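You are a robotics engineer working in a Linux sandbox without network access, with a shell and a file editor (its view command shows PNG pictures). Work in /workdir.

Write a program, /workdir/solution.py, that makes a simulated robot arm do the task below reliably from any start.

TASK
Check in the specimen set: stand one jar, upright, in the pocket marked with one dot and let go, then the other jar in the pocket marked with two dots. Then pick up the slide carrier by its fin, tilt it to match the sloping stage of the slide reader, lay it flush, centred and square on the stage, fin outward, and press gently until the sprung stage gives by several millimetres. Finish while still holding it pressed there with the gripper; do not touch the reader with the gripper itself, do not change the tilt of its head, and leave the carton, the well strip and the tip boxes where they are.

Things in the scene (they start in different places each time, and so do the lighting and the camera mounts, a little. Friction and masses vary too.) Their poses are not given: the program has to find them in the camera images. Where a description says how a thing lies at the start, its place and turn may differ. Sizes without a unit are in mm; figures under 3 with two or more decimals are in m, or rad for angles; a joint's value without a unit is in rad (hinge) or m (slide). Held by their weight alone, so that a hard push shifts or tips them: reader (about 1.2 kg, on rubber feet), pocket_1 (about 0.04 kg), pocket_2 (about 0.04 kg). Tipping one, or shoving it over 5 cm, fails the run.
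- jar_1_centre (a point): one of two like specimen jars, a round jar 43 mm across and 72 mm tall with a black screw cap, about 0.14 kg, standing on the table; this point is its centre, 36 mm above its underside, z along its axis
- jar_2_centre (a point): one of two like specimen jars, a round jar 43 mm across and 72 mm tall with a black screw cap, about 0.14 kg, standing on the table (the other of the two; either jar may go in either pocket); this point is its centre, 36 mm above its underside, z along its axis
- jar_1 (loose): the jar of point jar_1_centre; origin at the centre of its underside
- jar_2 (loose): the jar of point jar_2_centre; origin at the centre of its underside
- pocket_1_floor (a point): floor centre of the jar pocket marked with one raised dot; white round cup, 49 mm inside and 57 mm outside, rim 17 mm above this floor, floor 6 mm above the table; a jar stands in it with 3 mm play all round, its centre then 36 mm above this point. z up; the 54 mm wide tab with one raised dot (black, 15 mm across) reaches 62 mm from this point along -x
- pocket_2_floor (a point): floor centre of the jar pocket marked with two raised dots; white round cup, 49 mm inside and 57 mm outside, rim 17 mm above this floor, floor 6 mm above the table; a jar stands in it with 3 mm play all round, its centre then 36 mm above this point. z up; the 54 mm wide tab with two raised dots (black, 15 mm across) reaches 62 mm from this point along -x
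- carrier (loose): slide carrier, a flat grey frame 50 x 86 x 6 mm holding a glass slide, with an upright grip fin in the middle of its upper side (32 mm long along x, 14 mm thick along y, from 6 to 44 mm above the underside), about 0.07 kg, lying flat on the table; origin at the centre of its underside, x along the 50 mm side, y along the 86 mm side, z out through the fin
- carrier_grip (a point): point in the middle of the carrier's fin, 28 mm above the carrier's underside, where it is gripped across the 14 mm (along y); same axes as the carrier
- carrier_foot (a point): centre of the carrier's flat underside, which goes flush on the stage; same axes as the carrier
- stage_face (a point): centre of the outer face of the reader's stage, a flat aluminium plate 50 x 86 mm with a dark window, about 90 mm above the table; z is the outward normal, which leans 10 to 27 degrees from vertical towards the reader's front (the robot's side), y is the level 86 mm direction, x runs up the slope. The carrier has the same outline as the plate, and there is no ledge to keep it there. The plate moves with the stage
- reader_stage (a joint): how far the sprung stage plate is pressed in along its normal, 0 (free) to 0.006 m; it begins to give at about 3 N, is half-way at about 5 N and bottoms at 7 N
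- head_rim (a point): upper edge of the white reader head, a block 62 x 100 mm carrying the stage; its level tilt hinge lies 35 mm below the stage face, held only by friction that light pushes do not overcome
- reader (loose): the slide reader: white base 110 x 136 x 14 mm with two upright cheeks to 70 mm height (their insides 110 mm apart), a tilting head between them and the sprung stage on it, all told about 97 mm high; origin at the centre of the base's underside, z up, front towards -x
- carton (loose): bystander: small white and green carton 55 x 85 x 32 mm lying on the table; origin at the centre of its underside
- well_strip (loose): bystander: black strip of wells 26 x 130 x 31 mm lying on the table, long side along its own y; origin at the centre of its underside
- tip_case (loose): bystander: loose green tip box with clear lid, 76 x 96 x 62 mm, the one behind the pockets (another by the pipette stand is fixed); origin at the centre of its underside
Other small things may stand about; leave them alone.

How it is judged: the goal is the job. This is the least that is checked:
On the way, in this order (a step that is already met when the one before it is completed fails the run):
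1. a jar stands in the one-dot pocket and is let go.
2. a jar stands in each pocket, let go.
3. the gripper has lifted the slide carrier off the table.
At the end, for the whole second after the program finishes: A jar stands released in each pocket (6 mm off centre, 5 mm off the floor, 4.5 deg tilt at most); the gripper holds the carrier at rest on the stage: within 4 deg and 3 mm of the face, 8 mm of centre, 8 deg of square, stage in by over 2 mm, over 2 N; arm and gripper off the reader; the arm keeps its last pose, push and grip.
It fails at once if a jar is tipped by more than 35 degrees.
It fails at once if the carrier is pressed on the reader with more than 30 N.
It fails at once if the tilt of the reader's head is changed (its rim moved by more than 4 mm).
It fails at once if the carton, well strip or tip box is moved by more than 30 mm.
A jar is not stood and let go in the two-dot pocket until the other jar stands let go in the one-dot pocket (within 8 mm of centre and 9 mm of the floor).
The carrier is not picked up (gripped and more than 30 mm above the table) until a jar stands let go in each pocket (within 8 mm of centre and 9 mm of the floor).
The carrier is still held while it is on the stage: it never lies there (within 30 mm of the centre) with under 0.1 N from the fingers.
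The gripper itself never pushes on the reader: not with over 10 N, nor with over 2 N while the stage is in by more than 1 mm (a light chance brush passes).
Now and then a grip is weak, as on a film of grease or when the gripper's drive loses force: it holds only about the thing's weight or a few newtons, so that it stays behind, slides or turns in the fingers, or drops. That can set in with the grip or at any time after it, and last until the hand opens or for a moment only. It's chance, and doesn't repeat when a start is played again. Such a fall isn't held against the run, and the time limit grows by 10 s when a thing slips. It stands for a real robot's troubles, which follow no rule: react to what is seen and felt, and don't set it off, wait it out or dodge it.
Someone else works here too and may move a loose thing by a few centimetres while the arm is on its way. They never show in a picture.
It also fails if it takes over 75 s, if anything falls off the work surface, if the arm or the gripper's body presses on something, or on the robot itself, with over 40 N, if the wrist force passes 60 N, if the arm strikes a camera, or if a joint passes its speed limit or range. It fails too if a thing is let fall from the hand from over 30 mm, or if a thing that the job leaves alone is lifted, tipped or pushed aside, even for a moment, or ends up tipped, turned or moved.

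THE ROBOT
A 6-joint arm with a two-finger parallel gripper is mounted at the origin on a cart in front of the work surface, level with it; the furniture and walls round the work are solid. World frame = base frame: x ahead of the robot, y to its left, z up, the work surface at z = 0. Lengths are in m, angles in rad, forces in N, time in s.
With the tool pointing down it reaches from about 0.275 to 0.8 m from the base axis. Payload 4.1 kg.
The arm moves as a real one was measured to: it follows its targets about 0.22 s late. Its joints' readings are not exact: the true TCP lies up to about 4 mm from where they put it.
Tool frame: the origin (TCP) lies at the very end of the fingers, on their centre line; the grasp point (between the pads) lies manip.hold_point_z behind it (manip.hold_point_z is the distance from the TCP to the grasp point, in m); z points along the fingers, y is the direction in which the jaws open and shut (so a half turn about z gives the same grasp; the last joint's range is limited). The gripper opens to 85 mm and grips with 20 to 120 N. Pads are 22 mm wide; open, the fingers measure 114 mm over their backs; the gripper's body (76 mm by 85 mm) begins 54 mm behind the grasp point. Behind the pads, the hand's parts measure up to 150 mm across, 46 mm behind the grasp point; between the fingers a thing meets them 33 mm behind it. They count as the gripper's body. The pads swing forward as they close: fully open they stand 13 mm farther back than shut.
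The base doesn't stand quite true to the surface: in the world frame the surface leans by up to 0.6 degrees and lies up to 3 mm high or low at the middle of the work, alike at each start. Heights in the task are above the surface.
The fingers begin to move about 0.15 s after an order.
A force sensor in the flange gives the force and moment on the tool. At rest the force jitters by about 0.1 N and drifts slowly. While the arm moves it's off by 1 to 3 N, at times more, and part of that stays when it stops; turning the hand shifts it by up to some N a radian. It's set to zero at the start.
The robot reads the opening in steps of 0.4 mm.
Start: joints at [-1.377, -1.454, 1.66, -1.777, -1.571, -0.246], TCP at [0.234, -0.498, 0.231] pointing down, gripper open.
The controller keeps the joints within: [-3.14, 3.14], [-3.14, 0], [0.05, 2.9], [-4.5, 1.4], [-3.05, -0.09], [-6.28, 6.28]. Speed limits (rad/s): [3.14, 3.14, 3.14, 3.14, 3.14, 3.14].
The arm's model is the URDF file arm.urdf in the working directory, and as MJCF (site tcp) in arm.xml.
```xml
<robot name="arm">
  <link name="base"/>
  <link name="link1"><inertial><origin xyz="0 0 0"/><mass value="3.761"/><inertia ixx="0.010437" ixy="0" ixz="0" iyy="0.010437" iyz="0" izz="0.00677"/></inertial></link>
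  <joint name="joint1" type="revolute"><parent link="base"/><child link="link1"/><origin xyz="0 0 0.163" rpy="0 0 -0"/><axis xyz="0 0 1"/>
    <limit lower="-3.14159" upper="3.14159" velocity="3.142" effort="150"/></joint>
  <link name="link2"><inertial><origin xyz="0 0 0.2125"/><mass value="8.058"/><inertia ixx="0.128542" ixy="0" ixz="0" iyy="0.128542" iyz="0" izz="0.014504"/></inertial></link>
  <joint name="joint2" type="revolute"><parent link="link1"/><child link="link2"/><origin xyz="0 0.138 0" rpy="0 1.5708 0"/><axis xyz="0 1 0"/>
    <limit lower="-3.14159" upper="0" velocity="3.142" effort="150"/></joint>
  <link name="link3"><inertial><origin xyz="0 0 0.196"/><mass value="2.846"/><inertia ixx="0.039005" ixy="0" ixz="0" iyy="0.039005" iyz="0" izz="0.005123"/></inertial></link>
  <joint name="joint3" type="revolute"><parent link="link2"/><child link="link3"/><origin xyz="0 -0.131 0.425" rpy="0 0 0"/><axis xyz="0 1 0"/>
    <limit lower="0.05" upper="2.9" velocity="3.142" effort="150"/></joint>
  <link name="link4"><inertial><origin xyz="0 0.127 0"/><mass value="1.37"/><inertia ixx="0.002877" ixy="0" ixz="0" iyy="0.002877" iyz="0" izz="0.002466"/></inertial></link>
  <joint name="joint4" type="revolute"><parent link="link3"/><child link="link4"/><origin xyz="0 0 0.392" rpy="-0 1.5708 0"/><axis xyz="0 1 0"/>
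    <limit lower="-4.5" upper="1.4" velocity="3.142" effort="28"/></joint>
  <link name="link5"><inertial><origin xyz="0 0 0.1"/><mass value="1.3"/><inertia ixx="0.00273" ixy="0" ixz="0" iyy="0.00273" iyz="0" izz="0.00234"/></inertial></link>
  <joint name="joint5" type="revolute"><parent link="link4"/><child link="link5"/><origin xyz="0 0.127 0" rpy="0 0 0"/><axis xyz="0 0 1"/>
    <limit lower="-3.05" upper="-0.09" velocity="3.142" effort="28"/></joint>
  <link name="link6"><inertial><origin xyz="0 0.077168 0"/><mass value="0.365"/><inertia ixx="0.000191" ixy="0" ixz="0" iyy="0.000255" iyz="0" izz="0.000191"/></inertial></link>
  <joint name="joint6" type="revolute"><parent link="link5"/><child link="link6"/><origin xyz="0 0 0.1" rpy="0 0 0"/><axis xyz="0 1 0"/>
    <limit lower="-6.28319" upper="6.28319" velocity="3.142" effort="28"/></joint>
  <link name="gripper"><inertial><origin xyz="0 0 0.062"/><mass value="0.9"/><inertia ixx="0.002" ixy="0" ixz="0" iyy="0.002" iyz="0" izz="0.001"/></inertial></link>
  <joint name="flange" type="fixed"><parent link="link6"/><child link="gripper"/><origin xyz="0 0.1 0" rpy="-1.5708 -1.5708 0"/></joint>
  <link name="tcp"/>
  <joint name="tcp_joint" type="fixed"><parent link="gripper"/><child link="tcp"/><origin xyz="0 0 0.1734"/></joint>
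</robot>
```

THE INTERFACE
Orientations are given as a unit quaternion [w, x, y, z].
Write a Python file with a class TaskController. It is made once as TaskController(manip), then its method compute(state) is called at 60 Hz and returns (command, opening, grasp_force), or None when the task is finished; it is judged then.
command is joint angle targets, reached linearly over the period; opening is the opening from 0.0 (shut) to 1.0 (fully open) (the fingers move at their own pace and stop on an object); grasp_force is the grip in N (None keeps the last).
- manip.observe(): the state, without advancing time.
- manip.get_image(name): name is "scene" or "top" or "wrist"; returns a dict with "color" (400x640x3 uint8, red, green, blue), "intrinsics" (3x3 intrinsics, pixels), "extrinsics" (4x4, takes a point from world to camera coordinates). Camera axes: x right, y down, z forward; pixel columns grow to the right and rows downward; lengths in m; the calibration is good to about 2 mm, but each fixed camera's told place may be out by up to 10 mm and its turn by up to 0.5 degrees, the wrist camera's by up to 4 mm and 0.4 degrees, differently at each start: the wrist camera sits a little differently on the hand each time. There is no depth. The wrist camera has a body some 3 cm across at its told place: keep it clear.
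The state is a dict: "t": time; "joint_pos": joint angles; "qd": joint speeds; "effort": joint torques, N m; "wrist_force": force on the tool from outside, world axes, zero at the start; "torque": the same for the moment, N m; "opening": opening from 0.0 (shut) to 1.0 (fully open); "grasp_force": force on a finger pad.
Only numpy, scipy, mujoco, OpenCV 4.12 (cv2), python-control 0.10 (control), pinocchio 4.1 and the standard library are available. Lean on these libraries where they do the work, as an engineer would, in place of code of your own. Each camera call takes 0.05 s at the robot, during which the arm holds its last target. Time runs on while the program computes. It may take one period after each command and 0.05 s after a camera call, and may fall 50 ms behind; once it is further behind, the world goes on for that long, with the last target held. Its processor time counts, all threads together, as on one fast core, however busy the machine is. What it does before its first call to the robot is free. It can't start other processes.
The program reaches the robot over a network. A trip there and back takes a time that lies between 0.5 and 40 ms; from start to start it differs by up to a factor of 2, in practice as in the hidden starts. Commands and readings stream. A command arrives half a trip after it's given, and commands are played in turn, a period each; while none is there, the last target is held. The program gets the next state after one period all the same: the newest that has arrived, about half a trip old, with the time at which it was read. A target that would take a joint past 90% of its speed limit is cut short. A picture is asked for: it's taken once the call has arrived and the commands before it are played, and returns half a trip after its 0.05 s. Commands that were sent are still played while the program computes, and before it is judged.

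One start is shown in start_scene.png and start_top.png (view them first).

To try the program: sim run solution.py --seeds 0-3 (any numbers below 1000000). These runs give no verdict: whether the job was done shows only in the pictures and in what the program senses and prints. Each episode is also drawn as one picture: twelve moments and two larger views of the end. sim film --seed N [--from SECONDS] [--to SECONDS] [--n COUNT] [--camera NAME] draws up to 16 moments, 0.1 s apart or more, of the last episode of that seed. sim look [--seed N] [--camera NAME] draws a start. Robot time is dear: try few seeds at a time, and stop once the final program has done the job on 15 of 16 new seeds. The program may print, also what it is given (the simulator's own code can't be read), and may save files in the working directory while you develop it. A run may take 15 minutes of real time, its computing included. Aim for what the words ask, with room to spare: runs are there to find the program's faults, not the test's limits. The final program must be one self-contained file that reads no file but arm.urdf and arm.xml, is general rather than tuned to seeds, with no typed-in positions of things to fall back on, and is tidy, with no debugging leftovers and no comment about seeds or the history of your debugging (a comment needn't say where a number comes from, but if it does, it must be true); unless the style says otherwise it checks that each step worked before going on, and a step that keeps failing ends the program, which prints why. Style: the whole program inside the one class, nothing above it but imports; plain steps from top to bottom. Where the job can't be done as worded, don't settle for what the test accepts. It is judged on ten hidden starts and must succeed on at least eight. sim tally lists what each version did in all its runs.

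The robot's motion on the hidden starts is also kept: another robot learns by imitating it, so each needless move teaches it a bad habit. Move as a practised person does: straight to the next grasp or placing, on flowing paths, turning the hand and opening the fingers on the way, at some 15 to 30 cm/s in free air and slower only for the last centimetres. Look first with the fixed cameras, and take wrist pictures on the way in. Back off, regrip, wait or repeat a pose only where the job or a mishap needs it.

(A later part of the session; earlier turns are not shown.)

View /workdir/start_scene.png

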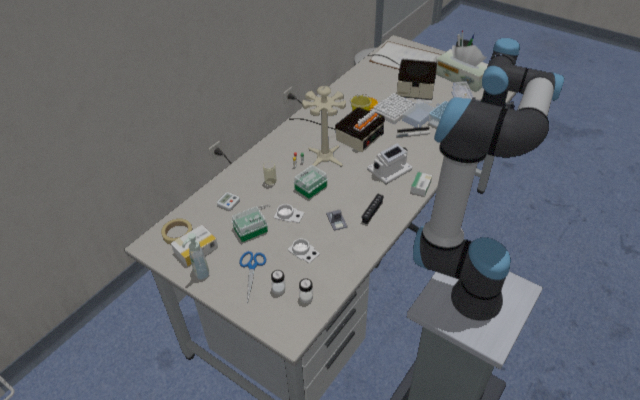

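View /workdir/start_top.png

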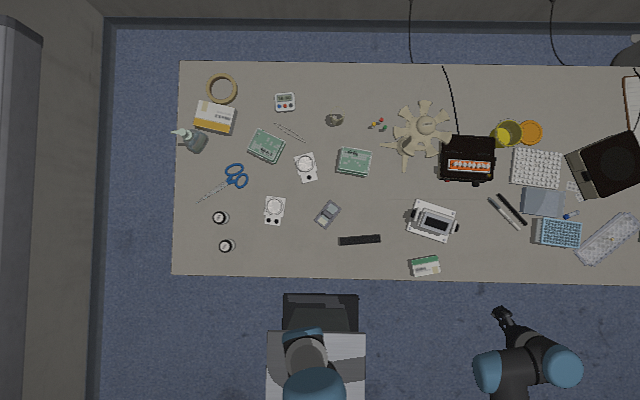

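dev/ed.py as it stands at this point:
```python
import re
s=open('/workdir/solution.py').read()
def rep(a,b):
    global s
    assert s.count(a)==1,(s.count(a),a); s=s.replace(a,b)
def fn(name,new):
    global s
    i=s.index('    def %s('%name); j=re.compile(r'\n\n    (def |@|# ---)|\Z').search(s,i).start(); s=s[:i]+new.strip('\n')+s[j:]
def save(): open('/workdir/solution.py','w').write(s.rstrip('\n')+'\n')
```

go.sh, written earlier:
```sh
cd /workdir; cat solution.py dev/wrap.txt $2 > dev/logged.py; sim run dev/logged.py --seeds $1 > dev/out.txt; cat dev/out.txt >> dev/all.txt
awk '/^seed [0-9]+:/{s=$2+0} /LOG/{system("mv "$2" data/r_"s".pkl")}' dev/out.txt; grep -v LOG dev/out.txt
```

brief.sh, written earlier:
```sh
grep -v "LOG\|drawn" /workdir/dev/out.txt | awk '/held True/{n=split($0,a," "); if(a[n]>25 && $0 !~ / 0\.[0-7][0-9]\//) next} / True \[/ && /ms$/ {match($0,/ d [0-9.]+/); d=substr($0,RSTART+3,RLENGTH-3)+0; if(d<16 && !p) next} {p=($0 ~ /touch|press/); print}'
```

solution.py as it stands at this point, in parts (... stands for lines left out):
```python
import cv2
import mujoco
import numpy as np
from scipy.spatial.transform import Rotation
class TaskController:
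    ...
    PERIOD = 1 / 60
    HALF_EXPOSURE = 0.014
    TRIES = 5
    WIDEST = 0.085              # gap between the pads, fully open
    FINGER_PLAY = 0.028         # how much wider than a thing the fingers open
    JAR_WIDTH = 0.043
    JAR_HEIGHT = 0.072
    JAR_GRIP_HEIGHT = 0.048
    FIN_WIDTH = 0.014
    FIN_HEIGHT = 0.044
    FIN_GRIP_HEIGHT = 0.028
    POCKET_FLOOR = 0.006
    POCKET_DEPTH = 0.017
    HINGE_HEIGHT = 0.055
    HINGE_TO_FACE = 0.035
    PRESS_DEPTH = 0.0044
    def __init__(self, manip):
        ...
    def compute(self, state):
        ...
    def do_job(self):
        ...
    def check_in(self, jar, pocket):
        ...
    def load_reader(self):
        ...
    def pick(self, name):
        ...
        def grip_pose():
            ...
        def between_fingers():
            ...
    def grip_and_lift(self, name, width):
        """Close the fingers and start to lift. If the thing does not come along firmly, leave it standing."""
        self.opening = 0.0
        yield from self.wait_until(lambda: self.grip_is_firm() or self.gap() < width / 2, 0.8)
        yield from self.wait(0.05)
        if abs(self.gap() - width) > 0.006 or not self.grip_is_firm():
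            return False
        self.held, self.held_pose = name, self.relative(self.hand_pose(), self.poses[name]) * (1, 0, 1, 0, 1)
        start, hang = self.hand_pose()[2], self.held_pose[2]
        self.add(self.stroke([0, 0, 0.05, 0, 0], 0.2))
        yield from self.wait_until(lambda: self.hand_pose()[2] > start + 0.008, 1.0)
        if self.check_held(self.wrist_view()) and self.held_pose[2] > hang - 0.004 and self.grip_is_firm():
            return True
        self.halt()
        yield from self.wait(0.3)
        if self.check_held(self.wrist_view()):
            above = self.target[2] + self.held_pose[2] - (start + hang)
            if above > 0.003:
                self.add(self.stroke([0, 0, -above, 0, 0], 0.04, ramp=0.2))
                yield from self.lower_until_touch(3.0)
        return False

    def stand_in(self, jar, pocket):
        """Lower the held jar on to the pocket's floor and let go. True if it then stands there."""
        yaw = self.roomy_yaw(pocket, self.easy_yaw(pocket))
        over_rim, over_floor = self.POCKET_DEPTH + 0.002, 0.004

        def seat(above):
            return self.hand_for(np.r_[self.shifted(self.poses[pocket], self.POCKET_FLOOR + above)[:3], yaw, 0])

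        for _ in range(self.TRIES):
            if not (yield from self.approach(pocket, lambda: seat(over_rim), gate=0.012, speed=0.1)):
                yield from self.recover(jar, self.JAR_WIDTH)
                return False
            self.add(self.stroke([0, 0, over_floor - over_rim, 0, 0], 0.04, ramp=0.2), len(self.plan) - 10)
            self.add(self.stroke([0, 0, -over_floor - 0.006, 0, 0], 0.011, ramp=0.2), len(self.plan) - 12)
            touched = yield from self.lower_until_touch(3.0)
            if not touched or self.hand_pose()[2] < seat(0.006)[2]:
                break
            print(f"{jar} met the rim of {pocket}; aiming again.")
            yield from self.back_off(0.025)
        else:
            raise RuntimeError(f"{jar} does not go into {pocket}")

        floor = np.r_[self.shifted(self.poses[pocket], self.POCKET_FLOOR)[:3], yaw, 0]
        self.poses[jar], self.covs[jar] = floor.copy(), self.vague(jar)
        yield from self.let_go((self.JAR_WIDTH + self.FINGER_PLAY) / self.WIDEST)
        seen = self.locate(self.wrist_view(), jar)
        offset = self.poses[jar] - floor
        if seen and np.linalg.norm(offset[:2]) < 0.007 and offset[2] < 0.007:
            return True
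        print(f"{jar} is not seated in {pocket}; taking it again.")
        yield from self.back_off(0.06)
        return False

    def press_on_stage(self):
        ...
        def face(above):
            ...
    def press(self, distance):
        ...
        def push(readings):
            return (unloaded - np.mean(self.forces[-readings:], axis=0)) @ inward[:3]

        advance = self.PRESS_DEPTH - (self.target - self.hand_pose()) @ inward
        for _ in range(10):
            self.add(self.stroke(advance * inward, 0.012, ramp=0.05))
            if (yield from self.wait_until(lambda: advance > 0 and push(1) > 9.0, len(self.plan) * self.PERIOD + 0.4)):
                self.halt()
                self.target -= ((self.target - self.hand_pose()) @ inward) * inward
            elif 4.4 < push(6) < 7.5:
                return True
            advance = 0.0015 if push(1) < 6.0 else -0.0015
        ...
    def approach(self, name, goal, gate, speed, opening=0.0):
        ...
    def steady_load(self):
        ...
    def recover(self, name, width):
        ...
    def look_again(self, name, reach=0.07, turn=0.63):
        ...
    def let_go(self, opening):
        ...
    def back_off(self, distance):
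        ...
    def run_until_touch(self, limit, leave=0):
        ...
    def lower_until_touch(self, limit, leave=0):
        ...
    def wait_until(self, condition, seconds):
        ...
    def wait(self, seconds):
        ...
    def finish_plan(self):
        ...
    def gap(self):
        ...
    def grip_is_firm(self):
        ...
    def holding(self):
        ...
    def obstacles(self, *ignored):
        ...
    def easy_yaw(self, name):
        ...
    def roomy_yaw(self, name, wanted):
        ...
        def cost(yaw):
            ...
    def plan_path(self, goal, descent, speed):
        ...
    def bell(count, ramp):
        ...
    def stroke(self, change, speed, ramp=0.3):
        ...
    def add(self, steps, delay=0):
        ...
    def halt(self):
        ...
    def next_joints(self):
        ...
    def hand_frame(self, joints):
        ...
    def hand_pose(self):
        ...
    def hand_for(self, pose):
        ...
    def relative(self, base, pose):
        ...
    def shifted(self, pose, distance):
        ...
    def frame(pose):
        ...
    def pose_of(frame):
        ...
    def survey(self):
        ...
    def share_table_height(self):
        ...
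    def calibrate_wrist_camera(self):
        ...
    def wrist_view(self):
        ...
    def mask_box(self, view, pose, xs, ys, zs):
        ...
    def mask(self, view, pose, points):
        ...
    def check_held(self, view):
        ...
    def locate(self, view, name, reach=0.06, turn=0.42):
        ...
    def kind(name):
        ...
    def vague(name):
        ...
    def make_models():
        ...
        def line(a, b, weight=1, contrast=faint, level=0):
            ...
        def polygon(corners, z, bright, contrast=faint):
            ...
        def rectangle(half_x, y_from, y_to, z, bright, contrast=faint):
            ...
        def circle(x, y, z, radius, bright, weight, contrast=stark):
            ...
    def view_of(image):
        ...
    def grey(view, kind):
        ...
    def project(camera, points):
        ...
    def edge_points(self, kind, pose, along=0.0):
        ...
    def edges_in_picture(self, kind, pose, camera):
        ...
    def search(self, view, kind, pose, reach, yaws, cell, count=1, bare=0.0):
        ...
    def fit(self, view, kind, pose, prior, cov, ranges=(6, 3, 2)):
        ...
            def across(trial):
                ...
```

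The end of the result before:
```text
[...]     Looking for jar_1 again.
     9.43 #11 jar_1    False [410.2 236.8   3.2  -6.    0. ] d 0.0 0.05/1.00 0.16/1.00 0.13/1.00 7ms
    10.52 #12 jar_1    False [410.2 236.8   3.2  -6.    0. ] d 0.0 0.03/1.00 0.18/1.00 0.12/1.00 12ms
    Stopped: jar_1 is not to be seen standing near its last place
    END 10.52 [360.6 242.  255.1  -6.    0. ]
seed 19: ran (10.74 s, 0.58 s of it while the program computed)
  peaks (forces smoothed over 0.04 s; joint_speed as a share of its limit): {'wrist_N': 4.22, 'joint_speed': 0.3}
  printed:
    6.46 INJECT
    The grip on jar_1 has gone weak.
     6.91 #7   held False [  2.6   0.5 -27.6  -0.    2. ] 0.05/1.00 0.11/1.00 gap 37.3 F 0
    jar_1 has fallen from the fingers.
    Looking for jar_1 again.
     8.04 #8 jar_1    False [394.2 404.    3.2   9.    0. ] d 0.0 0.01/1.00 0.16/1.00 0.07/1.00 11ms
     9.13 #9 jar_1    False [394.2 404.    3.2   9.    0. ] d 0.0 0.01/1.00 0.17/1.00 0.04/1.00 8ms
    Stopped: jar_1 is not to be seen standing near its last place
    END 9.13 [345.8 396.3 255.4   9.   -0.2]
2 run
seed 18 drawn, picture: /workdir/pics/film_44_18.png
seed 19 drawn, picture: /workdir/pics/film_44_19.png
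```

```bash
cd /workdir; p=$(sim film --seed 19 --from 6.5 --to 8.0 --n 12 --camera wrist | tail -1| cut -d' ' -f2); cp $p dev/c.png; python dev/show.py 18 "[9,10,11,12]" 5 9
```

View /workdir/dev/c.png

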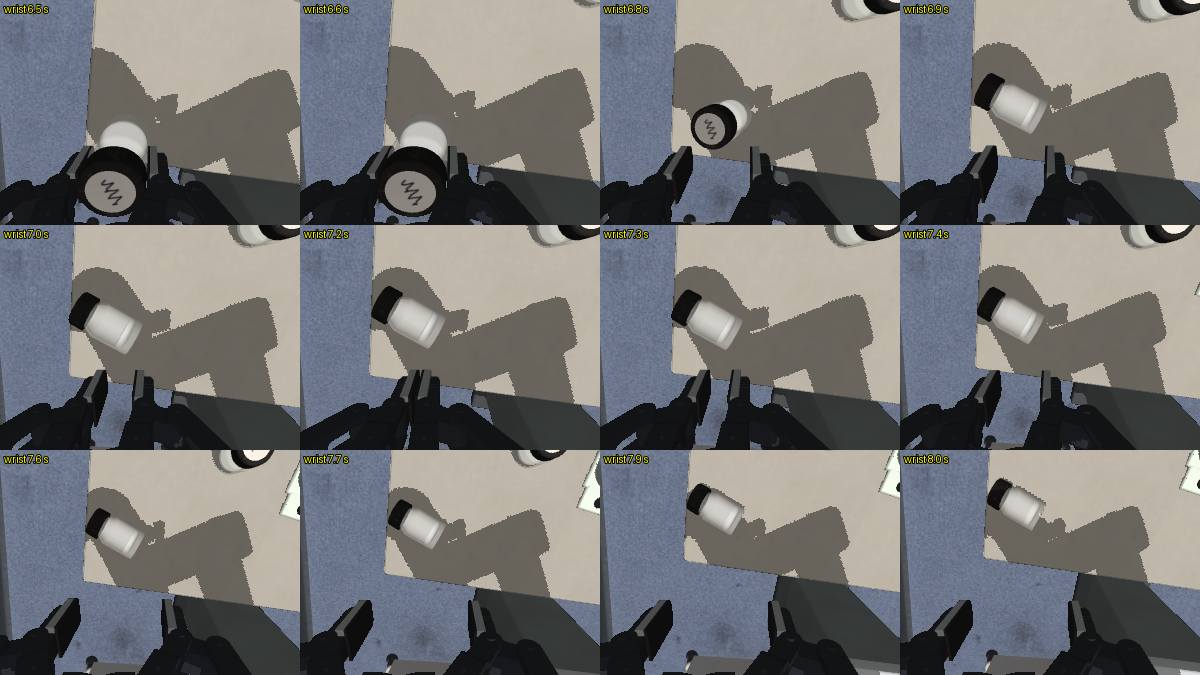

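```bash
cd /workdir/dev; sed -i "s/('jar_1', 'carrier')/('carrier',)/" drop.txt; sed '/^_B2/,$d' drop.txt > weak.txt; cat >> weak.txt <<'E'
_B2 = TaskController
class TaskController(_B2):
    def compute(s, st):
        if getattr(s, 'did', 0) and s.opening > 0: s.over = 1
        if getattr(s, 'did', 0) and not hasattr(s, 'over') and st['t'] > s.did['carrier'] + .3: st = dict(st, grasp_force=5.)
        return _B2.compute(s, st)
E
bash go.sh 19 dev/drop.txt >/dev/null; bash brief.sh | cut -c1-130;bash go.sh 18 dev/weak.txt >/dev/null; bash brief.sh | cut -c1-130; python show.py 18 "[20]"
```

View /workdir/dev/b.png

```text
seed 19: ran (28.61 s, 0.6 s of it while the program computed)
  peaks (forces smoothed over 0.04 s; joint_speed as a share of its limit): {'wrist_N': 16.36, 'joint_speed': 0.3}
  printed:
     7.41 #7 pocket_1 True [530.5 169.7  -0.   -7.5   0. ] d 16.4 0.06/1.00 0.53/1.00 0.20/1.00 23ms
     9.68 touch [531.8 170.6  37.    9.   -1.9] foot z 9.6
     9.93 #9 jar_1    True [531.1 172.    8.8   9.    0. ] d 2.5 0.87/0.96 0.87/0.96 0.04/0.95 7ms
    16.05 touch [519.9  63.3  37.1   9.   -0.3] foot z 8.4
    16.30 #16 jar_2    True [519.5  63.3   8.6   9.    0. ] d 0.3 0.86/0.96 0.87/0.96 0.05/0.96 7ms
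    19.54 INJECT
    The grip on carrier has gone weak.
    19.98 #20   held False [-0.1 -0.3 -9.5 -0.1 -0. ] 0.05/1.00 0.25/1.00 gap 10.0 F 0
    carrier has fallen from the fingers.
    Looking for carrier again.
    26.32 touch [ 435.3 -315.9  102.   -21.4   18.4] foot z 92.4
    27.01 press True dF 5.5 [ 0.1 -0.  -4.   0.   0. ]
    27.01 #27 stage    True [ 448.8 -321.8   58.5  -21.5   18.5] d 0.7 0.94/0.29 0.26/0.43 0.25/0.44 23ms
    Done: the jars are in their pockets and the carrier is pressed on the stage.
    END 27.01 [ 436.6 -316.5   98.   -21.4   18.4]
1 run
seed 18: ran (30.23 s, 0.6 s of it while the program computed)
  peaks (forces smoothed over 0.04 s; joint_speed as a share of its limit): {'wrist_N': 10.54, 'joint_speed': 0.28}; upsets: ['jar
  printed:
     9.21 touch [599.8 -37.1  37.3  -6.    0.2] foot z 8.4
     9.44 #9 jar_1    True [600.6 -36.2   8.8  -6.    0. ] d 0.7 0.89/0.92 0.90/0.92 0.07/0.96 8ms
    11.64 #11 jar_2    True [453.  389.7   5.9   1.3   0. ] d 26.7 0.01/1.00 0.85/1.00 0.14/1.00 7ms
    16.11 touch [546.4 289.6  40.8   1.3  -0.9] foot z 10.3
    16.34 #16 jar_2    True [546.3 288.6  10.4   1.3   0. ] d 1.3 0.87/0.97 0.88/0.97 0.08/0.99 7ms
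    19.56 INJECT
    The grip on carrier has gone weak.
    20.12 #20   held True [ -0.   -0.3 -10.3  -0.3  -0. ] 0.92/1.00 gap 13.3 F 5
    21.68 #21   held True [ -0.   -0.3 -10.2  -0.3  -0. ] 1.00/1.00 gap 13.3 F 5
    27.97 touch [ 553.6 -281.9  100.4  -19.4   23.5] foot z 91.1
    28.67 press True dF 5.3 [ 0.2 -0.1 -4.3  0.   0. ]
    28.67 #26 stage    True [ 571.3 -288.4   58.7  -19.6   23.6] d 1.2 0.85/0.29 0.30/0.71 0.06/0.57 27ms
    Done: the jars are in their pockets and the carrier is pressed on the stage.
    END 28.67 [ 555.4 -282.6   96.7  -19.4   23.5]
1 run
```

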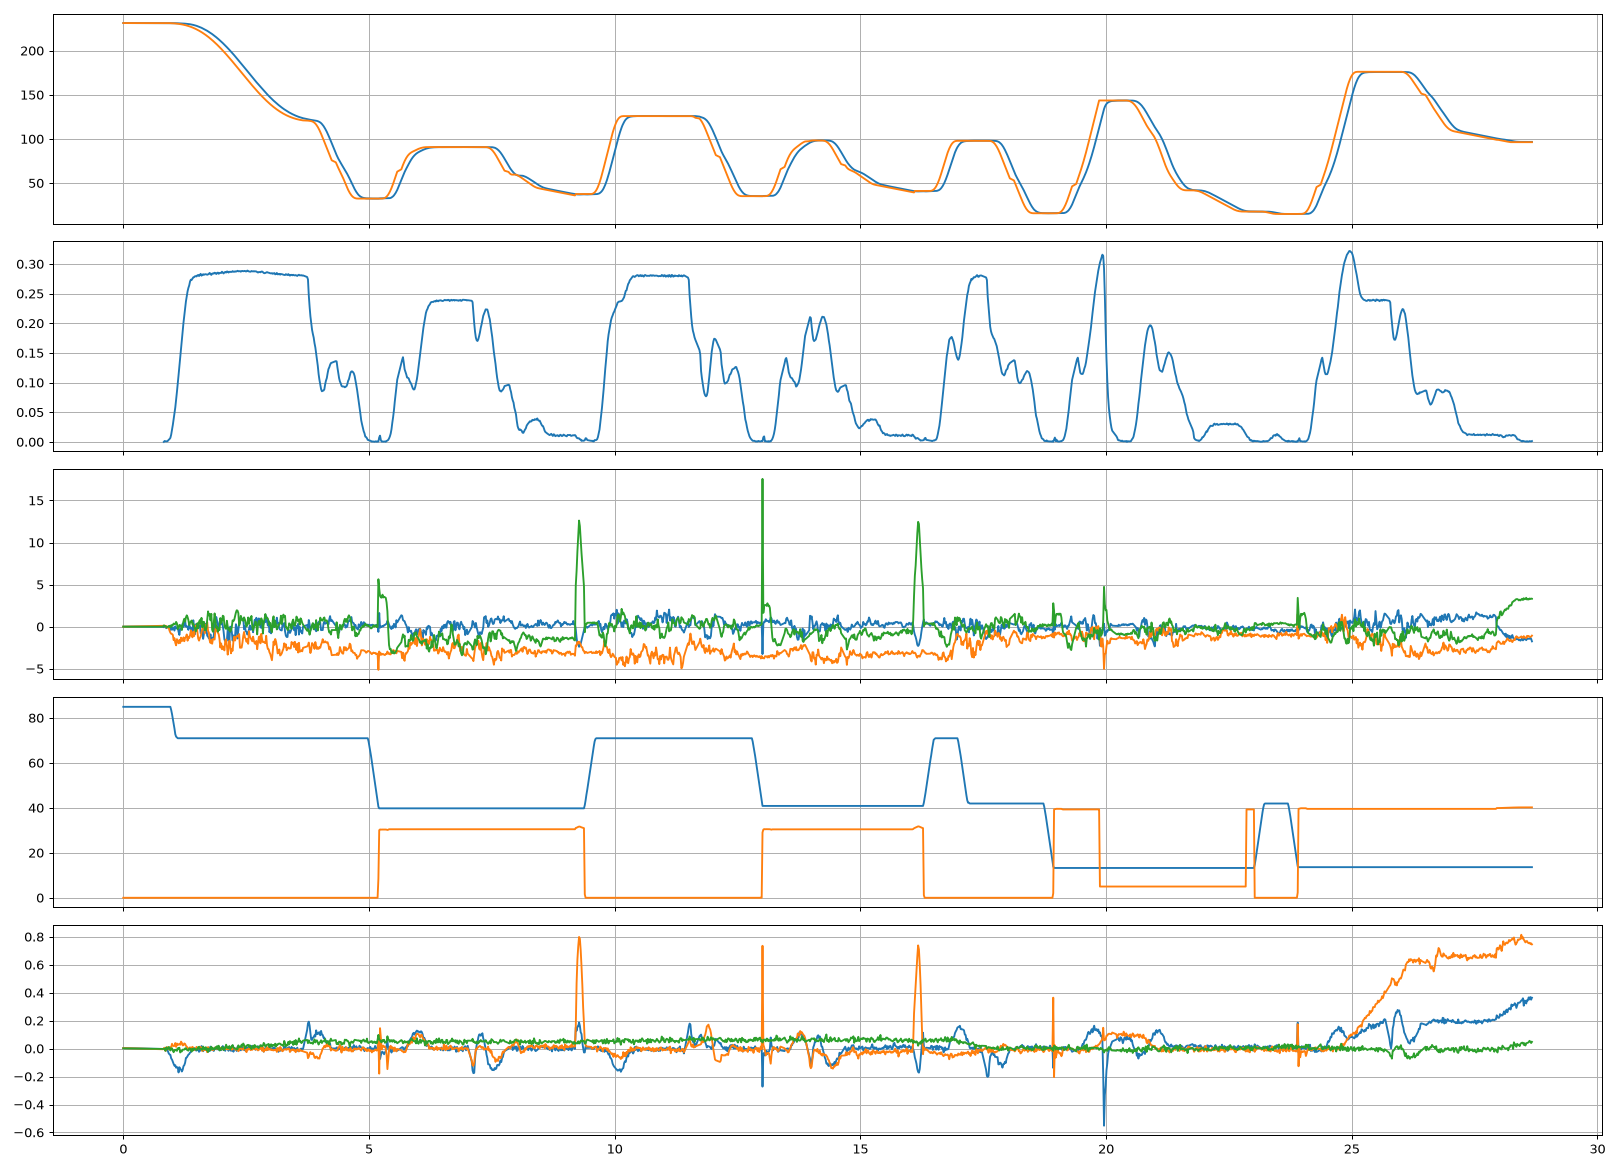

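```bash
cd /workdir/dev; python - <<'E'
from ed import *
rep('''        self.halt()
        yield from self.wait(0.25)
''','''        self.plan = self.plan[:14] * np.linspace(1, 0, 14)[:len(self.plan), None]
        yield from self.wait(0.3)
''')
rep('''offset[2] < 0.007:
''','''offset[2] < 0.007:
            print(f"{jar} stands in {pocket}, its cap {1000 * np.linalg.norm(offset[:2]):.1f} mm off centre.")
''')
rep('''            elif 4.4 < push(6) < 7.5:
''','''            elif 4.4 < push(6) < 7.5:
                print(f"The stage pushes back with {push(6):.1f} N.")
''')
save()
E
sed -n 1,620p ../solution.py
```

```text
import cv2
import mujoco
import numpy as np
from scipy.spatial.transform import Rotation


class TaskController:
    """Stands two jars in their pockets, then presses the slide carrier on the reader's stage.

    A pose is (x, y, z, yaw, tilt). The hand frame is the tool frame turned over: origin at the TCP,
    z up the fingers, x towards the wrist camera. The stage's pose is that of the head's hinge.
    The steps are generators that yield once per control period.
    """

    PERIOD = 1 / 60
    HALF_EXPOSURE = 0.014
    TRIES = 5
    WIDEST = 0.085              # gap between the pads, fully open
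    FINGER_PLAY = 0.028         # how much wider than a thing the fingers open
    JAR_WIDTH = 0.043
    JAR_HEIGHT = 0.072
    JAR_GRIP_HEIGHT = 0.048
    FIN_WIDTH = 0.014
    FIN_HEIGHT = 0.044
    FIN_GRIP_HEIGHT = 0.028
    POCKET_FLOOR = 0.006
    POCKET_DEPTH = 0.017
    HINGE_HEIGHT = 0.055
    HINGE_TO_FACE = 0.035
    PRESS_DEPTH = 0.0044

    def __init__(self, manip):
        cv2.setNumThreads(1)
        self.manip = manip
        self.arm = mujoco.MjModel.from_xml_path("arm.xml")
        self.arm_data = mujoco.MjData(self.arm)
        self.models = self.make_models()
        self.poses, self.covs = {}, {}      # estimates of the things, by name
        self.green_spots = None             # where the tip boxes and the carton are
        self.mount = self.told_mount = None  # hand to wrist camera, as measured and as told
        self.held = self.held_pose = None   # thing in the hand, and its pose in the hand frame
        self.state = self.joints = self.target = None
        self.plan = np.zeros((0, 5))        # coming steps of the target pose, one per period
        self.forces = []
        self.opening, self.grip = 1.0, 30.0
        self.steps = self.do_job()

    def compute(self, state):
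        self.state = state
        self.forces.append(np.array(state["wrist_force"]))
        try:
            next(self.steps)
        except StopIteration:
            return None
        except RuntimeError as reason:
            print(f"Stopped: {reason}")
            return None
        return self.next_joints(), self.opening, self.grip

    # ------------------------------------------------------------------ the job

    def do_job(self):
        self.joints = np.array(self.state["joint_pos"])
        self.target = self.hand_pose()
        self.survey()
        self.calibrate_wrist_camera()
        yield from self.check_in("jar_1", "pocket_1")
        self.share_table_height()
        yield from self.check_in("jar_2", "pocket_2")
        yield from self.load_reader()
        print("Done: the jars are in their pockets and the carrier is pressed on the stage.")

    def check_in(self, jar, pocket):
        for _ in range(self.TRIES):
            if (yield from self.pick(jar)) and (yield from self.stand_in(jar, pocket)):
                return
        raise RuntimeError(f"could not stand {jar} in {pocket}")

    def load_reader(self):
        for _ in range(self.TRIES):
            if (yield from self.pick("carrier")) and (yield from self.press_on_stage()):
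                return
        raise RuntimeError("could not press the carrier on the stage")

    def pick(self, name):
        """Go down to a jar or the carrier, grip it and start lifting it. True if it comes along."""
        if name == "carrier":
            width, height, grip_height, self.grip = self.FIN_WIDTH, self.FIN_HEIGHT, self.FIN_GRIP_HEIGHT, 40.0
        else:
            width, height, grip_height, self.grip = self.JAR_WIDTH, self.JAR_HEIGHT, self.JAR_GRIP_HEIGHT, 30.0
        tip_height, wide = grip_height - self.manip.hold_point_z, (width + self.FINGER_PLAY) / self.WIDEST

        def grip_pose():
            if name != "carrier":
                self.poses[name][3] = self.roomy_yaw(name, self.poses[name][3])
            return self.shifted(self.poses[name], tip_height)

        def between_fingers():
            offset = self.relative(self.poses[name], self.target)
            return np.linalg.norm(offset[:2]) < 0.01 and offset[2] < height and abs(offset[3]) < 0.2

        if between_fingers() and self.locate(self.wrist_view(), name) and between_fingers():
            self.add(self.stroke(self.shifted(self.poses[name], tip_height) - self.target, 0.1, ramp=0.2))
        else:
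            self.poses[name][3] = self.easy_yaw(name)
            yield from self.approach(name, grip_pose, gate=height - tip_height + 0.008, speed=0.14, opening=wide)
        if (yield from self.lower_until_touch(7.0)):
            print(f"The fingers met something on the way down to {name}.")
            yield from self.back_off(height)
            yield from self.finish_plan()
            return False
        if (yield from self.grip_and_lift(name, width)):
            return True
        print(f"The grip on {name} did not hold; gripping again.")
        yield from self.let_go(wide)
        return False

    def grip_and_lift(self, name, width):
        """Close the fingers and start to lift. If the thing does not come along firmly, leave it standing."""
        self.opening = 0.0
        yield from self.wait_until(lambda: self.grip_is_firm() or self.gap() < width / 2, 0.8)
        yield from self.wait(0.05)
        if abs(self.gap() - width) > 0.006 or not self.grip_is_firm():
            return False
        self.held, self.held_pose = name, self.relative(self.hand_pose(), self.poses[name]) * (1, 0, 1, 0, 1)
        start, hang = self.hand_pose()[2], self.held_pose[2]
        self.add(self.stroke([0, 0, 0.05, 0, 0], 0.2))
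        yield from self.wait_until(lambda: self.hand_pose()[2] > start + 0.008, 1.0)
        if self.check_held(self.wrist_view()) and self.held_pose[2] > hang - 0.004 and self.grip_is_firm():
            return True
        self.halt()
        yield from self.wait(0.3)
        if self.check_held(self.wrist_view()):
            above = self.target[2] + self.held_pose[2] - (start + hang)
            if above > 0.003:
                self.add(self.stroke([0, 0, -above, 0, 0], 0.04, ramp=0.2))
                yield from self.lower_until_touch(3.0)
        return False

    def stand_in(self, jar, pocket):
        """Lower the held jar on to the pocket's floor and let go. True if it then stands there."""
        yaw = self.roomy_yaw(pocket, self.easy_yaw(pocket))
        over_rim, over_floor = self.POCKET_DEPTH + 0.002, 0.004

        def seat(above):
            return self.hand_for(np.r_[self.shifted(self.poses[pocket], self.POCKET_FLOOR + above)[:3], yaw, 0])

        for _ in range(self.TRIES):
            if not (yield from self.approach(pocket, lambda: seat(over_rim), gate=0.012, speed=0.1)):
                yield from self.recover(jar, self.JAR_WIDTH)
                return False
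            self.add(self.stroke([0, 0, over_floor - over_rim, 0, 0], 0.04, ramp=0.2), len(self.plan) - 10)
            self.add(self.stroke([0, 0, -over_floor - 0.006, 0, 0], 0.011, ramp=0.2), len(self.plan) - 12)
            touched = yield from self.lower_until_touch(3.0)
            if not touched or self.hand_pose()[2] < seat(0.006)[2]:
                break
            print(f"{jar} met the rim of {pocket}; aiming again.")
            yield from self.back_off(0.025)
        else:
            raise RuntimeError(f"{jar} does not go into {pocket}")

        floor = np.r_[self.shifted(self.poses[pocket], self.POCKET_FLOOR)[:3], yaw, 0]
        self.poses[jar], self.covs[jar] = floor.copy(), self.vague(jar)
        yield from self.let_go((self.JAR_WIDTH + self.FINGER_PLAY) / self.WIDEST)
        seen = self.locate(self.wrist_view(), jar)
        offset = self.poses[jar] - floor
        if seen and np.linalg.norm(offset[:2]) < 0.007 and offset[2] < 0.007:
            print(f"{jar} stands in {pocket}, its cap {1000 * np.linalg.norm(offset[:2]):.1f} mm off centre.")
            return True
        print(f"{jar} is not seated in {pocket}; taking it again.")
        yield from self.back_off(0.06)
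        return False

    def press_on_stage(self):
        """Lay the held carrier on the stage and press it in. False if it is lost on the way."""
        short = 0.01

        def face(above):
            return self.shifted(self.poses["stage"], self.HINGE_TO_FACE + above)

        for _ in range(self.TRIES):
            if not (yield from self.approach("stage", lambda: self.hand_for(face(short)), gate=0.045, speed=0.09)):
                yield from self.recover("carrier", self.FIN_WIDTH)
                return False
            if (yield from self.press(short + 0.012)):
                view = self.wrist_view()
                if self.check_held(view) and self.locate(view, "stage") is not False:
                    error = self.relative(self.hand_for(face(-self.PRESS_DEPTH)), self.hand_pose())
                    if np.linalg.norm(error[:2]) < 0.005 and abs(error[3]) < 0.08 and abs(error[4]) < 0.05:
                        return True
            print("The carrier is not pressed squarely on the stage; laying it again.")
            yield from self.back_off(0.04)
        raise RuntimeError("the carrier does not seat on the stage")

    def press(self, distance):
        """Creep on until the stage is felt, then push it in. True if it ends riding on its spring."""
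        inward = -np.r_[self.frame(self.poses["stage"])[:3, 2], 0, 0]
        creep = self.stroke(distance * inward, 0.012, ramp=0.2)
        self.add(creep, len(self.plan) - 14)
        too_early = yield from self.lower_until_touch(4.5, leave=len(creep) - 20)
        if too_early or not (yield from self.run_until_touch(1.8)):
            return False
        unloaded = np.median(self.forces[-16:-4], axis=0)

        def push(readings):
            return (unloaded - np.mean(self.forces[-readings:], axis=0)) @ inward[:3]

        advance = self.PRESS_DEPTH - (self.target - self.hand_pose()) @ inward
        for _ in range(10):
            self.add(self.stroke(advance * inward, 0.012, ramp=0.05))
            if (yield from self.wait_until(lambda: advance > 0 and push(1) > 9.0, len(self.plan) * self.PERIOD + 0.4)):
                self.halt()
                self.target -= ((self.target - self.hand_pose()) @ inward) * inward
            elif 4.4 < push(6) < 7.5:
                print(f"The stage pushes back with {push(6):.1f} N.")
                return True
            advance = 0.0015 if push(1) < 6.0 else -0.0015
        return False

    # ------------------------------------------------------------------ parts of the steps

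    def approach(self, name, goal, gate, speed, opening=0.0):
        """Head for goal(), correcting it from wrist pictures of the named thing on the way.

        Returns on the final descent, gate short of the goal, with the rest still planned.
        False if the held thing is lost or has to be gripped anew."""
        headroom = 0.025 if self.held else 0.04
        for _ in range(2 * self.TRIES):
            aim, seen, firm = goal(), False, self.held and self.grip_is_firm()
            self.plan_path(aim, gate + headroom, speed)

            # Pictures are due when so many steps of the plan are left: on the way in, and at the gate.
            way_left = np.cumsum(self.plan[::-1, :3], axis=0)
            at_gate = np.sum(np.linalg.norm(way_left, axis=1) < gate)
            on_way = [np.sum(np.linalg.norm(way_left[:, :2], axis=1) < distance)
                      for distance in ((0.09, 0.035) if self.held else (0.045, 0.012))]
            if opening < self.opening:      # the fingers must first be clear of what they have let go
                yield from self.wait_until(lambda: self.target[2] > 0.085 or len(self.plan) <= at_gate + 20, 2)
            self.opening = opening

            for due in [steps for steps in on_way if at_gate + 6 < steps < len(self.plan)] + [at_gate]:
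                while len(self.plan) > due and (not self.held or self.holding()) and (not firm or self.grip_is_firm()):
                    yield
                if firm and not self.grip_is_firm():
                    if not (yield from self.steady_load()):
                        return False
                    break
                if seen and due > at_gate:
                    continue
                view = self.wrist_view()
                if self.held and not self.check_held(view):
                    return False
                seen = self.locate(view, name)
                if name == "jar_1":     # the other jar may have been moved into the fingers' way
                    self.locate(view, "jar_2")
                change = goal() - aim
                aim = aim + change
                aside = np.linalg.norm(self.relative(aim, self.target)[:2])
                on_course = aside < (0.005 if self.held else 0.009) and change[2] < 0.006 and np.abs(change[3:]).max() < 0.15
                if due == at_gate and not (seen and on_course):
                    self.halt()
                    if not seen:
                        yield from self.look_again(name)
                    break
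                self.add(self.stroke(change, 0.15, ramp=0.12 if due == at_gate else 0.18))
            else:
                return True
            headroom = 0.015
        raise RuntimeError(f"could not get a steady sight of {name}")

    def steady_load(self):
        """The fingers have lost their force: stop, so that nothing is flung. True if the load can go on."""
        print(f"The grip on {self.held} has gone weak.")
        self.plan = self.plan[:14] * np.linspace(1, 0, 14)[:len(self.plan), None]
        yield from self.wait(0.3)
        # A jar has only to be let go, but the carrier needs a firm grip for the press.
        return self.check_held(self.wrist_view()) and (self.held != "carrier" or self.grip_is_firm())

    def recover(self, name, width):
        """Put a loosely held thing back where it stood, or find it if it has fallen."""
        moment_ago = self.hand_pose() - 12 * self.plan[:1].sum(axis=0)
        self.halt()
        yield from self.wait_until(lambda: not self.holding(), 0.2)
        if self.holding():
            self.plan_path(self.hand_for(self.shifted(self.poses[name], 0.025)), 0.025, 0.1)
            yield from self.wait_until(lambda: not len(self.plan) or not self.holding(), 10)
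            moment_ago = self.hand_pose() - 12 * self.plan[:1].sum(axis=0)
            self.halt()
        if self.holding() and self.check_held(self.wrist_view()):
            self.add(self.stroke(self.hand_for(self.shifted(self.poses[name], 0.001)) - self.target, 0.03))
            yield from self.lower_until_touch(3.0)
            yield from self.let_go((width + self.FINGER_PLAY) / self.WIDEST)
            return
        print(f"{name} has fallen from the fingers.")
        self.held, self.opening = None, (width + self.FINGER_PLAY) / self.WIDEST
        self.poses[name] = np.r_[moment_ago[:2], self.poses[name][2], moment_ago[3], 0]
        self.covs[name] = self.vague(name)
        yield from self.look_again(name, reach=0.12, turn=np.pi / 2)
< truncated lines 299-358 >
...ST

    def grip_is_firm(self):
        return self.state["grasp_force"] > 0.5 * self.grip

    def holding(self):
        return self.gap() > (self.FIN_WIDTH if self.held == "carrier" else self.JAR_WIDTH) * 0.7

    # ------------------------------------------------------------------ paths

    def obstacles(self, *ignored):
        """Things in the way, as rows of x, y, radius, height."""
        sizes = {"jar": (0.022, 0.078), "carrier": (0.02, 0.044), "stage": (0.08, 0.105),
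                 "pocket_1": (0.03, 0.023), "pocket_2": (0.03, 0.023)}
        rows = [[*pose[:2], *sizes[self.kind(name)]] for name, pose in self.poses.items() if name not in ignored]
        return np.array(rows + [[x, y, 0.01, 0.062] for x, y in self.green_spots])

    def easy_yaw(self, name):
        """The hand's yaw at a thing that takes the least turning."""
        x, y, _, yaw, _ = self.poses[name]
        if name == "carrier":
            midway = (self.target[3] + self.poses["stage"][3]) / 2
            return midway + (yaw - midway + np.pi / 2) % np.pi - np.pi / 2
        return np.clip(self.target[3], np.arctan2(y, x) - 0.7, np.arctan2(y, x) + 0.7)

    def roomy_yaw(self, name, wanted):
        """The yaw nearest the wanted one that leaves the fingers room round a jar at the named place."""
        place, things = self.poses[name][:2], self.obstacles(name, self.held)
        bearing, things = np.arctan2(place[1], place[0]), things[things[:, 3] > 0.025]

        def cost(yaw):
            fingers = place + np.outer([-0.05, -0.03, 0.03, 0.05], [-np.sin(yaw), np.cos(yaw)])
            room = (np.linalg.norm(fingers[:, None] - things[:, :2], axis=2) - things[:, 2]).min()
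            return abs(yaw - wanted) + 100 * max(0, 0.03 - room) + 2 * max(0, abs(yaw - bearing) - 1.3)

        return min(wanted + np.radians(np.arange(-90, 91, 5)), key=cost)

    def plan_path(self, goal, descent, speed):
        """Plan a rise, a crossing and a descent along the goal's z that flow into one another."""
        start, hover = self.target + self.plan.sum(axis=0), self.shifted(goal, descent)
        way = (hover - start) * (1, 1, 0, 1, 1)
        ramp = np.clip(np.sqrt(np.linalg.norm(way[:2]) / 0.5), 0.2, 0.45)
        crossing = self.stroke(way, 0.24 if self.held else 0.28, ramp)
        track = start[:2] + np.cumsum(crossing[:, :2], axis=0)
        gone, to_go = np.linalg.norm(track - start[:2], axis=1), np.linalg.norm(track - hover[:2], axis=1)

        # The lowest the TCP may be along the track: above known things, and above the well strip anywhere.
        things = self.obstacles(self.held)
        near = np.linalg.norm(track[:, None] - things[:, :2], axis=2) < things[:, 2] + (0.07 if self.held == "carrier" else 0.055)
        floor = np.maximum((near * things[:, 3]).max(axis=1), np.minimum(0.012 + 1.5 * gone, 0.032))
        floor = (floor + 0.016 - (self.held_pose[2] if self.held else 0)) * (gone > 0.003) * (to_go > 0.006)
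        cruise = max(floor.max(), hover[2])
        if cruise > start[2]:
            self.add(self.stroke([0, 0, cruise - start[2], 0, 0], 0.22))
        else:
            crossing[:, 2] = (cruise - start[2]) * self.bell(len(crossing), len(crossing) // 2)

        heights = self.target[2] + np.cumsum(np.r_[self.plan[:, 2], np.zeros(len(track))])
        delay = next(i for i in range(len(self.plan) + 1) if np.all(heights[i:i + len(track)] > floor - 0.005))
        self.add(crossing, delay)
        turn_down = len(self.plan) - round(0.7 * ramp / self.PERIOD)
        sink = self.stroke([0, 0, hover[2] - cruise, 0, 0], 0.2, ramp=0.25)
        self.add(sink, turn_down)
        self.add(self.stroke(goal - hover, speed), turn_down + min(len(sink) - 18, int((cruise - hover[2]) / 0.002)))

    @staticmethod
    def bell(count, ramp):
        """Shares of a stroke per step: a level speed between two smooth ramps."""
        from_end = np.minimum(np.arange(count) + 0.5, count - 0.5 - np.arange(count))
        speeds = 1 - np.cos(np.pi * np.minimum(from_end / max(ramp, 1), 1))
        return speeds / speeds.sum()

    def stroke(self, change, speed, ramp=0.3):
        """Steps of one smooth change of pose."""
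        change = np.asarray(change, float)
        seconds = max(np.linalg.norm(change[:3]) / speed, np.linalg.norm(change[3:]) / 1.3, ramp) + ramp
        return np.outer(self.bell(round(seconds / self.PERIOD), ramp / self.PERIOD), change)

    def add(self, steps, delay=0):
        """Lay a stroke over the plan, starting delay steps from now."""
        delay = max(delay, 0)
        self.plan = np.pad(self.plan, ((0, max(0, delay + len(steps) - len(self.plan))), (0, 0)))
        self.plan[delay:delay + len(steps)] += steps

    def halt(self):
        self.plan = np.zeros((0, 5))

    # ------------------------------------------------------------------ kinematics

    def next_joints(self):
        """Take a step of the plan; the joints are aimed a little ahead to make up for the arm's lag."""
        step, self.plan = self.plan[:1].sum(axis=0), self.plan[1:]
        self.target = self.target + step
        wanted, jacobian = self.frame(self.target + 6 * step), np.zeros((6, 6))
        joints = self.joints.copy()
        for _ in range(2):
            hand = self.hand_frame(joints)
            mujoco.mj_comPos(self.arm, self.arm_data)
            mujoco.mj_jacSite(self.arm, self.arm_data, jacobian[:3], jacobian[3:], self.arm.site("tcp").id)
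            turn = Rotation.from_matrix(wanted[:3, :3] @ hand[:3, :3].T).as_rotvec()
            joints += np.linalg.solve(jacobian, np.r_[wanted[:3, 3] - hand[:3, 3], turn])
        self.joints = self.joints + np.clip(joints - self.joints, -2.5 * self.PERIOD, 2.5 * self.PERIOD)
        return self.joints

    def hand_frame(self, joints):
        self.arm_data.qpos[:] = joints
        mujoco.mj_kinematics(self.arm, self.arm_data)
        tcp, frame = self.arm_data.site("tcp"), np.eye(4)
        frame[:3, :3], frame[:3, 3] = tcp.xmat.reshape(3, 3) * (1, -1, -1), tcp.xpos
        return frame

    def hand_pose(self):
        return self.pose_of(self.hand_frame(self.state["joint_pos"]))

    def hand_for(self, pose):
        """The hand's pose that puts the held thing at a pose."""
        return self.pose_of(self.frame(pose) @ np.linalg.inv(self.frame(self.held_pose)))

    def relative(self, base, pose):
        return self.pose_of(np.linalg.inv(self.frame(base)) @ self.frame(pose))

    def shifted(self, pose, distance):
        """A pose moved along its own z."""
        return pose + np.r_[distance * self.frame(pose)[:3, 2], 0, 0]

    @staticmethod
    def frame(pose):
        """4x4 transform of a pose; a positive tilt raises the x axis."""
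        cy, sy, ct, st = np.cos(pose[3]), np.sin(pose[3]), np.cos(pose[4]), np.sin(pose[4])
        return np.array([[cy * ct, -sy, -cy * st, pose[0]],
                         [sy * ct, cy, -sy * st, pose[1]],
                         [st, 0, ct, pose[2]],
                         [0, 0, 0, 1]])

    @staticmethod
    def pose_of(frame):
        return np.r_[frame[:3, 3], np.arctan2(frame[1, 0], frame[0, 0]), np.arcsin(frame[2, 0])]

    # ------------------------------------------------------------------ finding things

    def survey(self):
        """Find everything roughly with the two fixed cameras, over the arm's whole reach."""
        top, scene = (self.view_of(self.manip.get_image(name)) for name in ("top", "scene"))
        middle, reach, cell = np.array([0.54, 0, 0, 0, 0]), (0.26, 0.6), 0.003
        yaws = np.radians(np.arange(-90, 90, 7.5))

        jars = self.search(top, "jar", middle, reach, [0], cell, count=2)
        found = {name: self.search(top, name, middle, reach, yaws, cell, bare=0.6)[0] for name in ("pocket_1", "pocket_2")}
        found["stage"] = self.search(top, "window", middle + (0, 0, self.HINGE_HEIGHT, 0, 0.32), reach, yaws[5:-4], cell)[0]

        # Glare can all but hide the carrier from above, so the scene camera has a vote too.
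        # The jars show how far the two cameras disagree.
        shift = np.mean([self.search(scene, "jar", pose, (0.035, 0.035), [0], cell)[0][1] - pose for _, pose in jars], axis=0)
        votes = []
        for score, pose in self.search(top, "carrier", middle, reach, yaws, cell, count=15, bare=0.8):
            turns = pose[3] + np.array([-0.07, 0, 0.07])
            second, _ = self.search(scene, "carrier", pose + shift, (0.01, 0.01), turns, cell, bare=0.8)[0]
            votes.append(((score + second) / 2, pose))
        found["carrier"] = max(votes, key=lambda vote: vote[0])

        # The jar nearer the second pocket is kept for it.
        found["jar_2"], found["jar_1"] = sorted(jars, key=lambda jar: np.linalg.norm(jar[1][:2] - found["pocket_2"][1][:2])
                                                - np.linalg.norm(jar[1][:2] - self.target[:2]))
        for name, (score, pose) in found.items():
            if score < 0.2:
                raise RuntimeError(f"the fixed cameras do not show {name}")
            self.poses[name], self.covs[name] = pose, self.vague(name)

        # How far the window stands out over the reader's base gives the tilt of the head.
        stage = self.poses["stage"]
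        self.poses["stage"], cov, _, _ = self.fit(top, "stage", stage, stage, self.vague("stage"), (3, 2, 2))
        self.covs["stage"][4, 4] = cov[4, 4]

        red, green, blue = cv2.split(cv2.blur(top["color"], (3, 3))[::3, ::3])
        rows, columns = np.nonzero((green > 1.15 * red) & (green > blue) & (green > 50))
        lids = top["camera"] @ np.array([[1, 0, 0], [0, 1, 0], [0, 0, 0.062], [0, 0, 1]])
        spots = np.linalg.solve(lids, [3 * columns, 3 * rows, np.ones(len(rows))])
        self.green_spots = (spots[:2] / spots[2]).T

    def share_table_height(self):
        """Expect the remaining things at the table height found at the first pocket."""
        table = self.poses["pocket_1"][2]
        for name in ("jar_2", "pocket_2", "carrier"):
            self.poses[name][2] = table
        self.poses["stage"][2] = table + self.HINGE_HEIGHT

    def calibrate_wrist_camera(self):
        """Find where the wrist camera really sits from how it sees the open finger pads."""
        image = self.manip.get_image("wrist")
        told = image["extrinsics"] @ self.hand_frame(self.state["joint_pos"])
        view = self.view_of(dict(image, extrinsics=told))
        cov = np.diag([0.003, 0.003, 0.003, 1e-5, 1e-5]) ** 2
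        fits = [self.fit(view, "pads", [x, y, 0, 0, 0], np.zeros(5), cov, (8, 4, 2))
                for x in (-0.003, 0, 0.003) for y in (-0.002, 0.002)]
        offset, _, agreement, _ = max(fits, key=lambda fit: fit[2])
        self.told_mount, self.mount = told, told @ self.frame(offset) if agreement > 0.5 else told

    def wrist_view(self):
        """A wrist picture with the fingers masked out."""
        image = self.manip.get_image("wrist")
        # A picture taken on the move is smeared back along the way; its middle is where the camera just was.
        joints = np.array(self.state["joint_pos"])
        moved = np.linalg.inv(self.hand_frame(joints - self.HALF_EXPOSURE * np.array(self.state["qd"]))) @ self.hand_frame(joints)
        view = self.view_of(dict(image, extrinsics=self.mount @ moved @ np.linalg.inv(self.told_mount) @ image["extrinsics"]))
        view["smear"] = np.linalg.norm(moved[:3, 3]) + 0.1 * Rotation.from_matrix(moved[:3, :3]).magnitude()
        view["hand_camera"] = image["intrinsics"] @ self.mount[:3]
        inner, tip = self.gap() / 2, 0.002 + 0.013 * self.state["opening"] ** 2
        for side in (1, -1):
            self.mask_box(view, np.zeros(5), (-0.012, 0.011), (side * inner, side * (inner + 0.015)), (tip, 0.06))
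            self.mask_box(view, np.zeros(5), (-0.018, 0.018), (side * (inner + 0.003), side * 0.075), (tip + 0.036, 0.08))
        return view

    def mask_box(self, view, pose, xs, ys, zs):
        self.mask(view, pose, np.array([(x, y, z) for x in xs for y in ys for z in zs]))

    def mask(self, view, pose, points):
        """Mark as hidden what lies behind a convex body at a pose in the hand frame."""
        pixels = self.project(view["hand_camera"] @ self.frame(pose), points)
        cv2.fillConvexPoly(view["free"], cv2.convexHull(np.rint(pixels).astype(np.int32)), 0)

    def check_held(self, view):
        """Measure how the held thing sits in the hand, and mask it out of the view. False if it is gone."""
        if not self.holding():
            return False
        kind, before = "held_" + self.kind(self.held), self.held_pose
        in_hand = dict(view, camera=view["hand_camera"], free=np.ones_like(view["free"]))
        loose = np.diag([0.01, 0.001, 0.02, 0.005, 0.15]) ** 2
        firm = np.diag([0.002, 0.001, 0.002, 0.005, 0.001]) ** 2 if self.held == "carrier" else loose
        pose, _, agreement, _ = self.fit(in_hand, kind, before, before, firm, (5, 3, 2))

        # It may have slid along the fingers or swung about the grasp point: the worse the fit, the wider the search.
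        lever = self.manip.hold_point_z - before[2]
        for good_enough, slides, swings in ((0.88, (0, 0.003), (-0.06, 0, 0.06)),
                                            (0.65, np.arange(-0.004, 0.04, 0.005), (-0.15, 0, 0.15))):
            if agreement < good_enough:
                fits = [self.fit(in_hand, kind, before + (lever * swing, 0, -slide, 0, swing), before, loose, (8, 4, 2))
                        for slide in slides for swing in swings]
                slipped, _, better, _ = max(fits, key=lambda fit: fit[2])
                if better > agreement + 0.08:
                    pose, agreement = slipped, better
        if agreement > 0.5:
            self.held_pose = pose
        elif not self.grip_is_firm():
            return False

        if self.held == "carrier":
            self.mask_box(view, self.held_pose, (-0.026, 0.026), (-0.044, 0.044), (0, 0.006))
        else:
            ring = [(0.023 * np.cos(a), 0.023 * np.sin(a), z) for a in np.arange(0, 6.2, 0.4) for z in (0, self.JAR_HEIGHT)]
            self.mask(view, self.held_pose, np.array(ring))
        return True

    def locate(self, view, name, reach=0.06, turn=0.42):
        """Update a thing's pose from a wrist view. True if it is seen."""
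        kind, pose = self.kind(name), self.poses[name]
        cov = self.covs[name] + np.diag([0.0015, 0.0015, 0.001, 0.005, 0.003 * (kind == "stage")]) ** 2
        wide_cov = cov + np.diag([0.01, 0.01, 0.002, 0.1, 0]) ** 2
        yaws = pose[3] + (np.zeros(1) if kind == "jar" else np.arange(-turn, turn + 0.01, 0.105))
        twins = [other[:2] for key, other in self.poses.items() if key != name and key[:3] == name[:3]]
        least_near, least_far = {"jar": (0.6, 0.68), "stage": (0.6, 0.8), "carrier": (0.5, 0.55)}.get(kind, (0.5, 0.65))

        # A picture taken at speed shows roughly where a thing is, but misleads as to its height and tilt.
        blurred = view["smear"] > 0.0022
```

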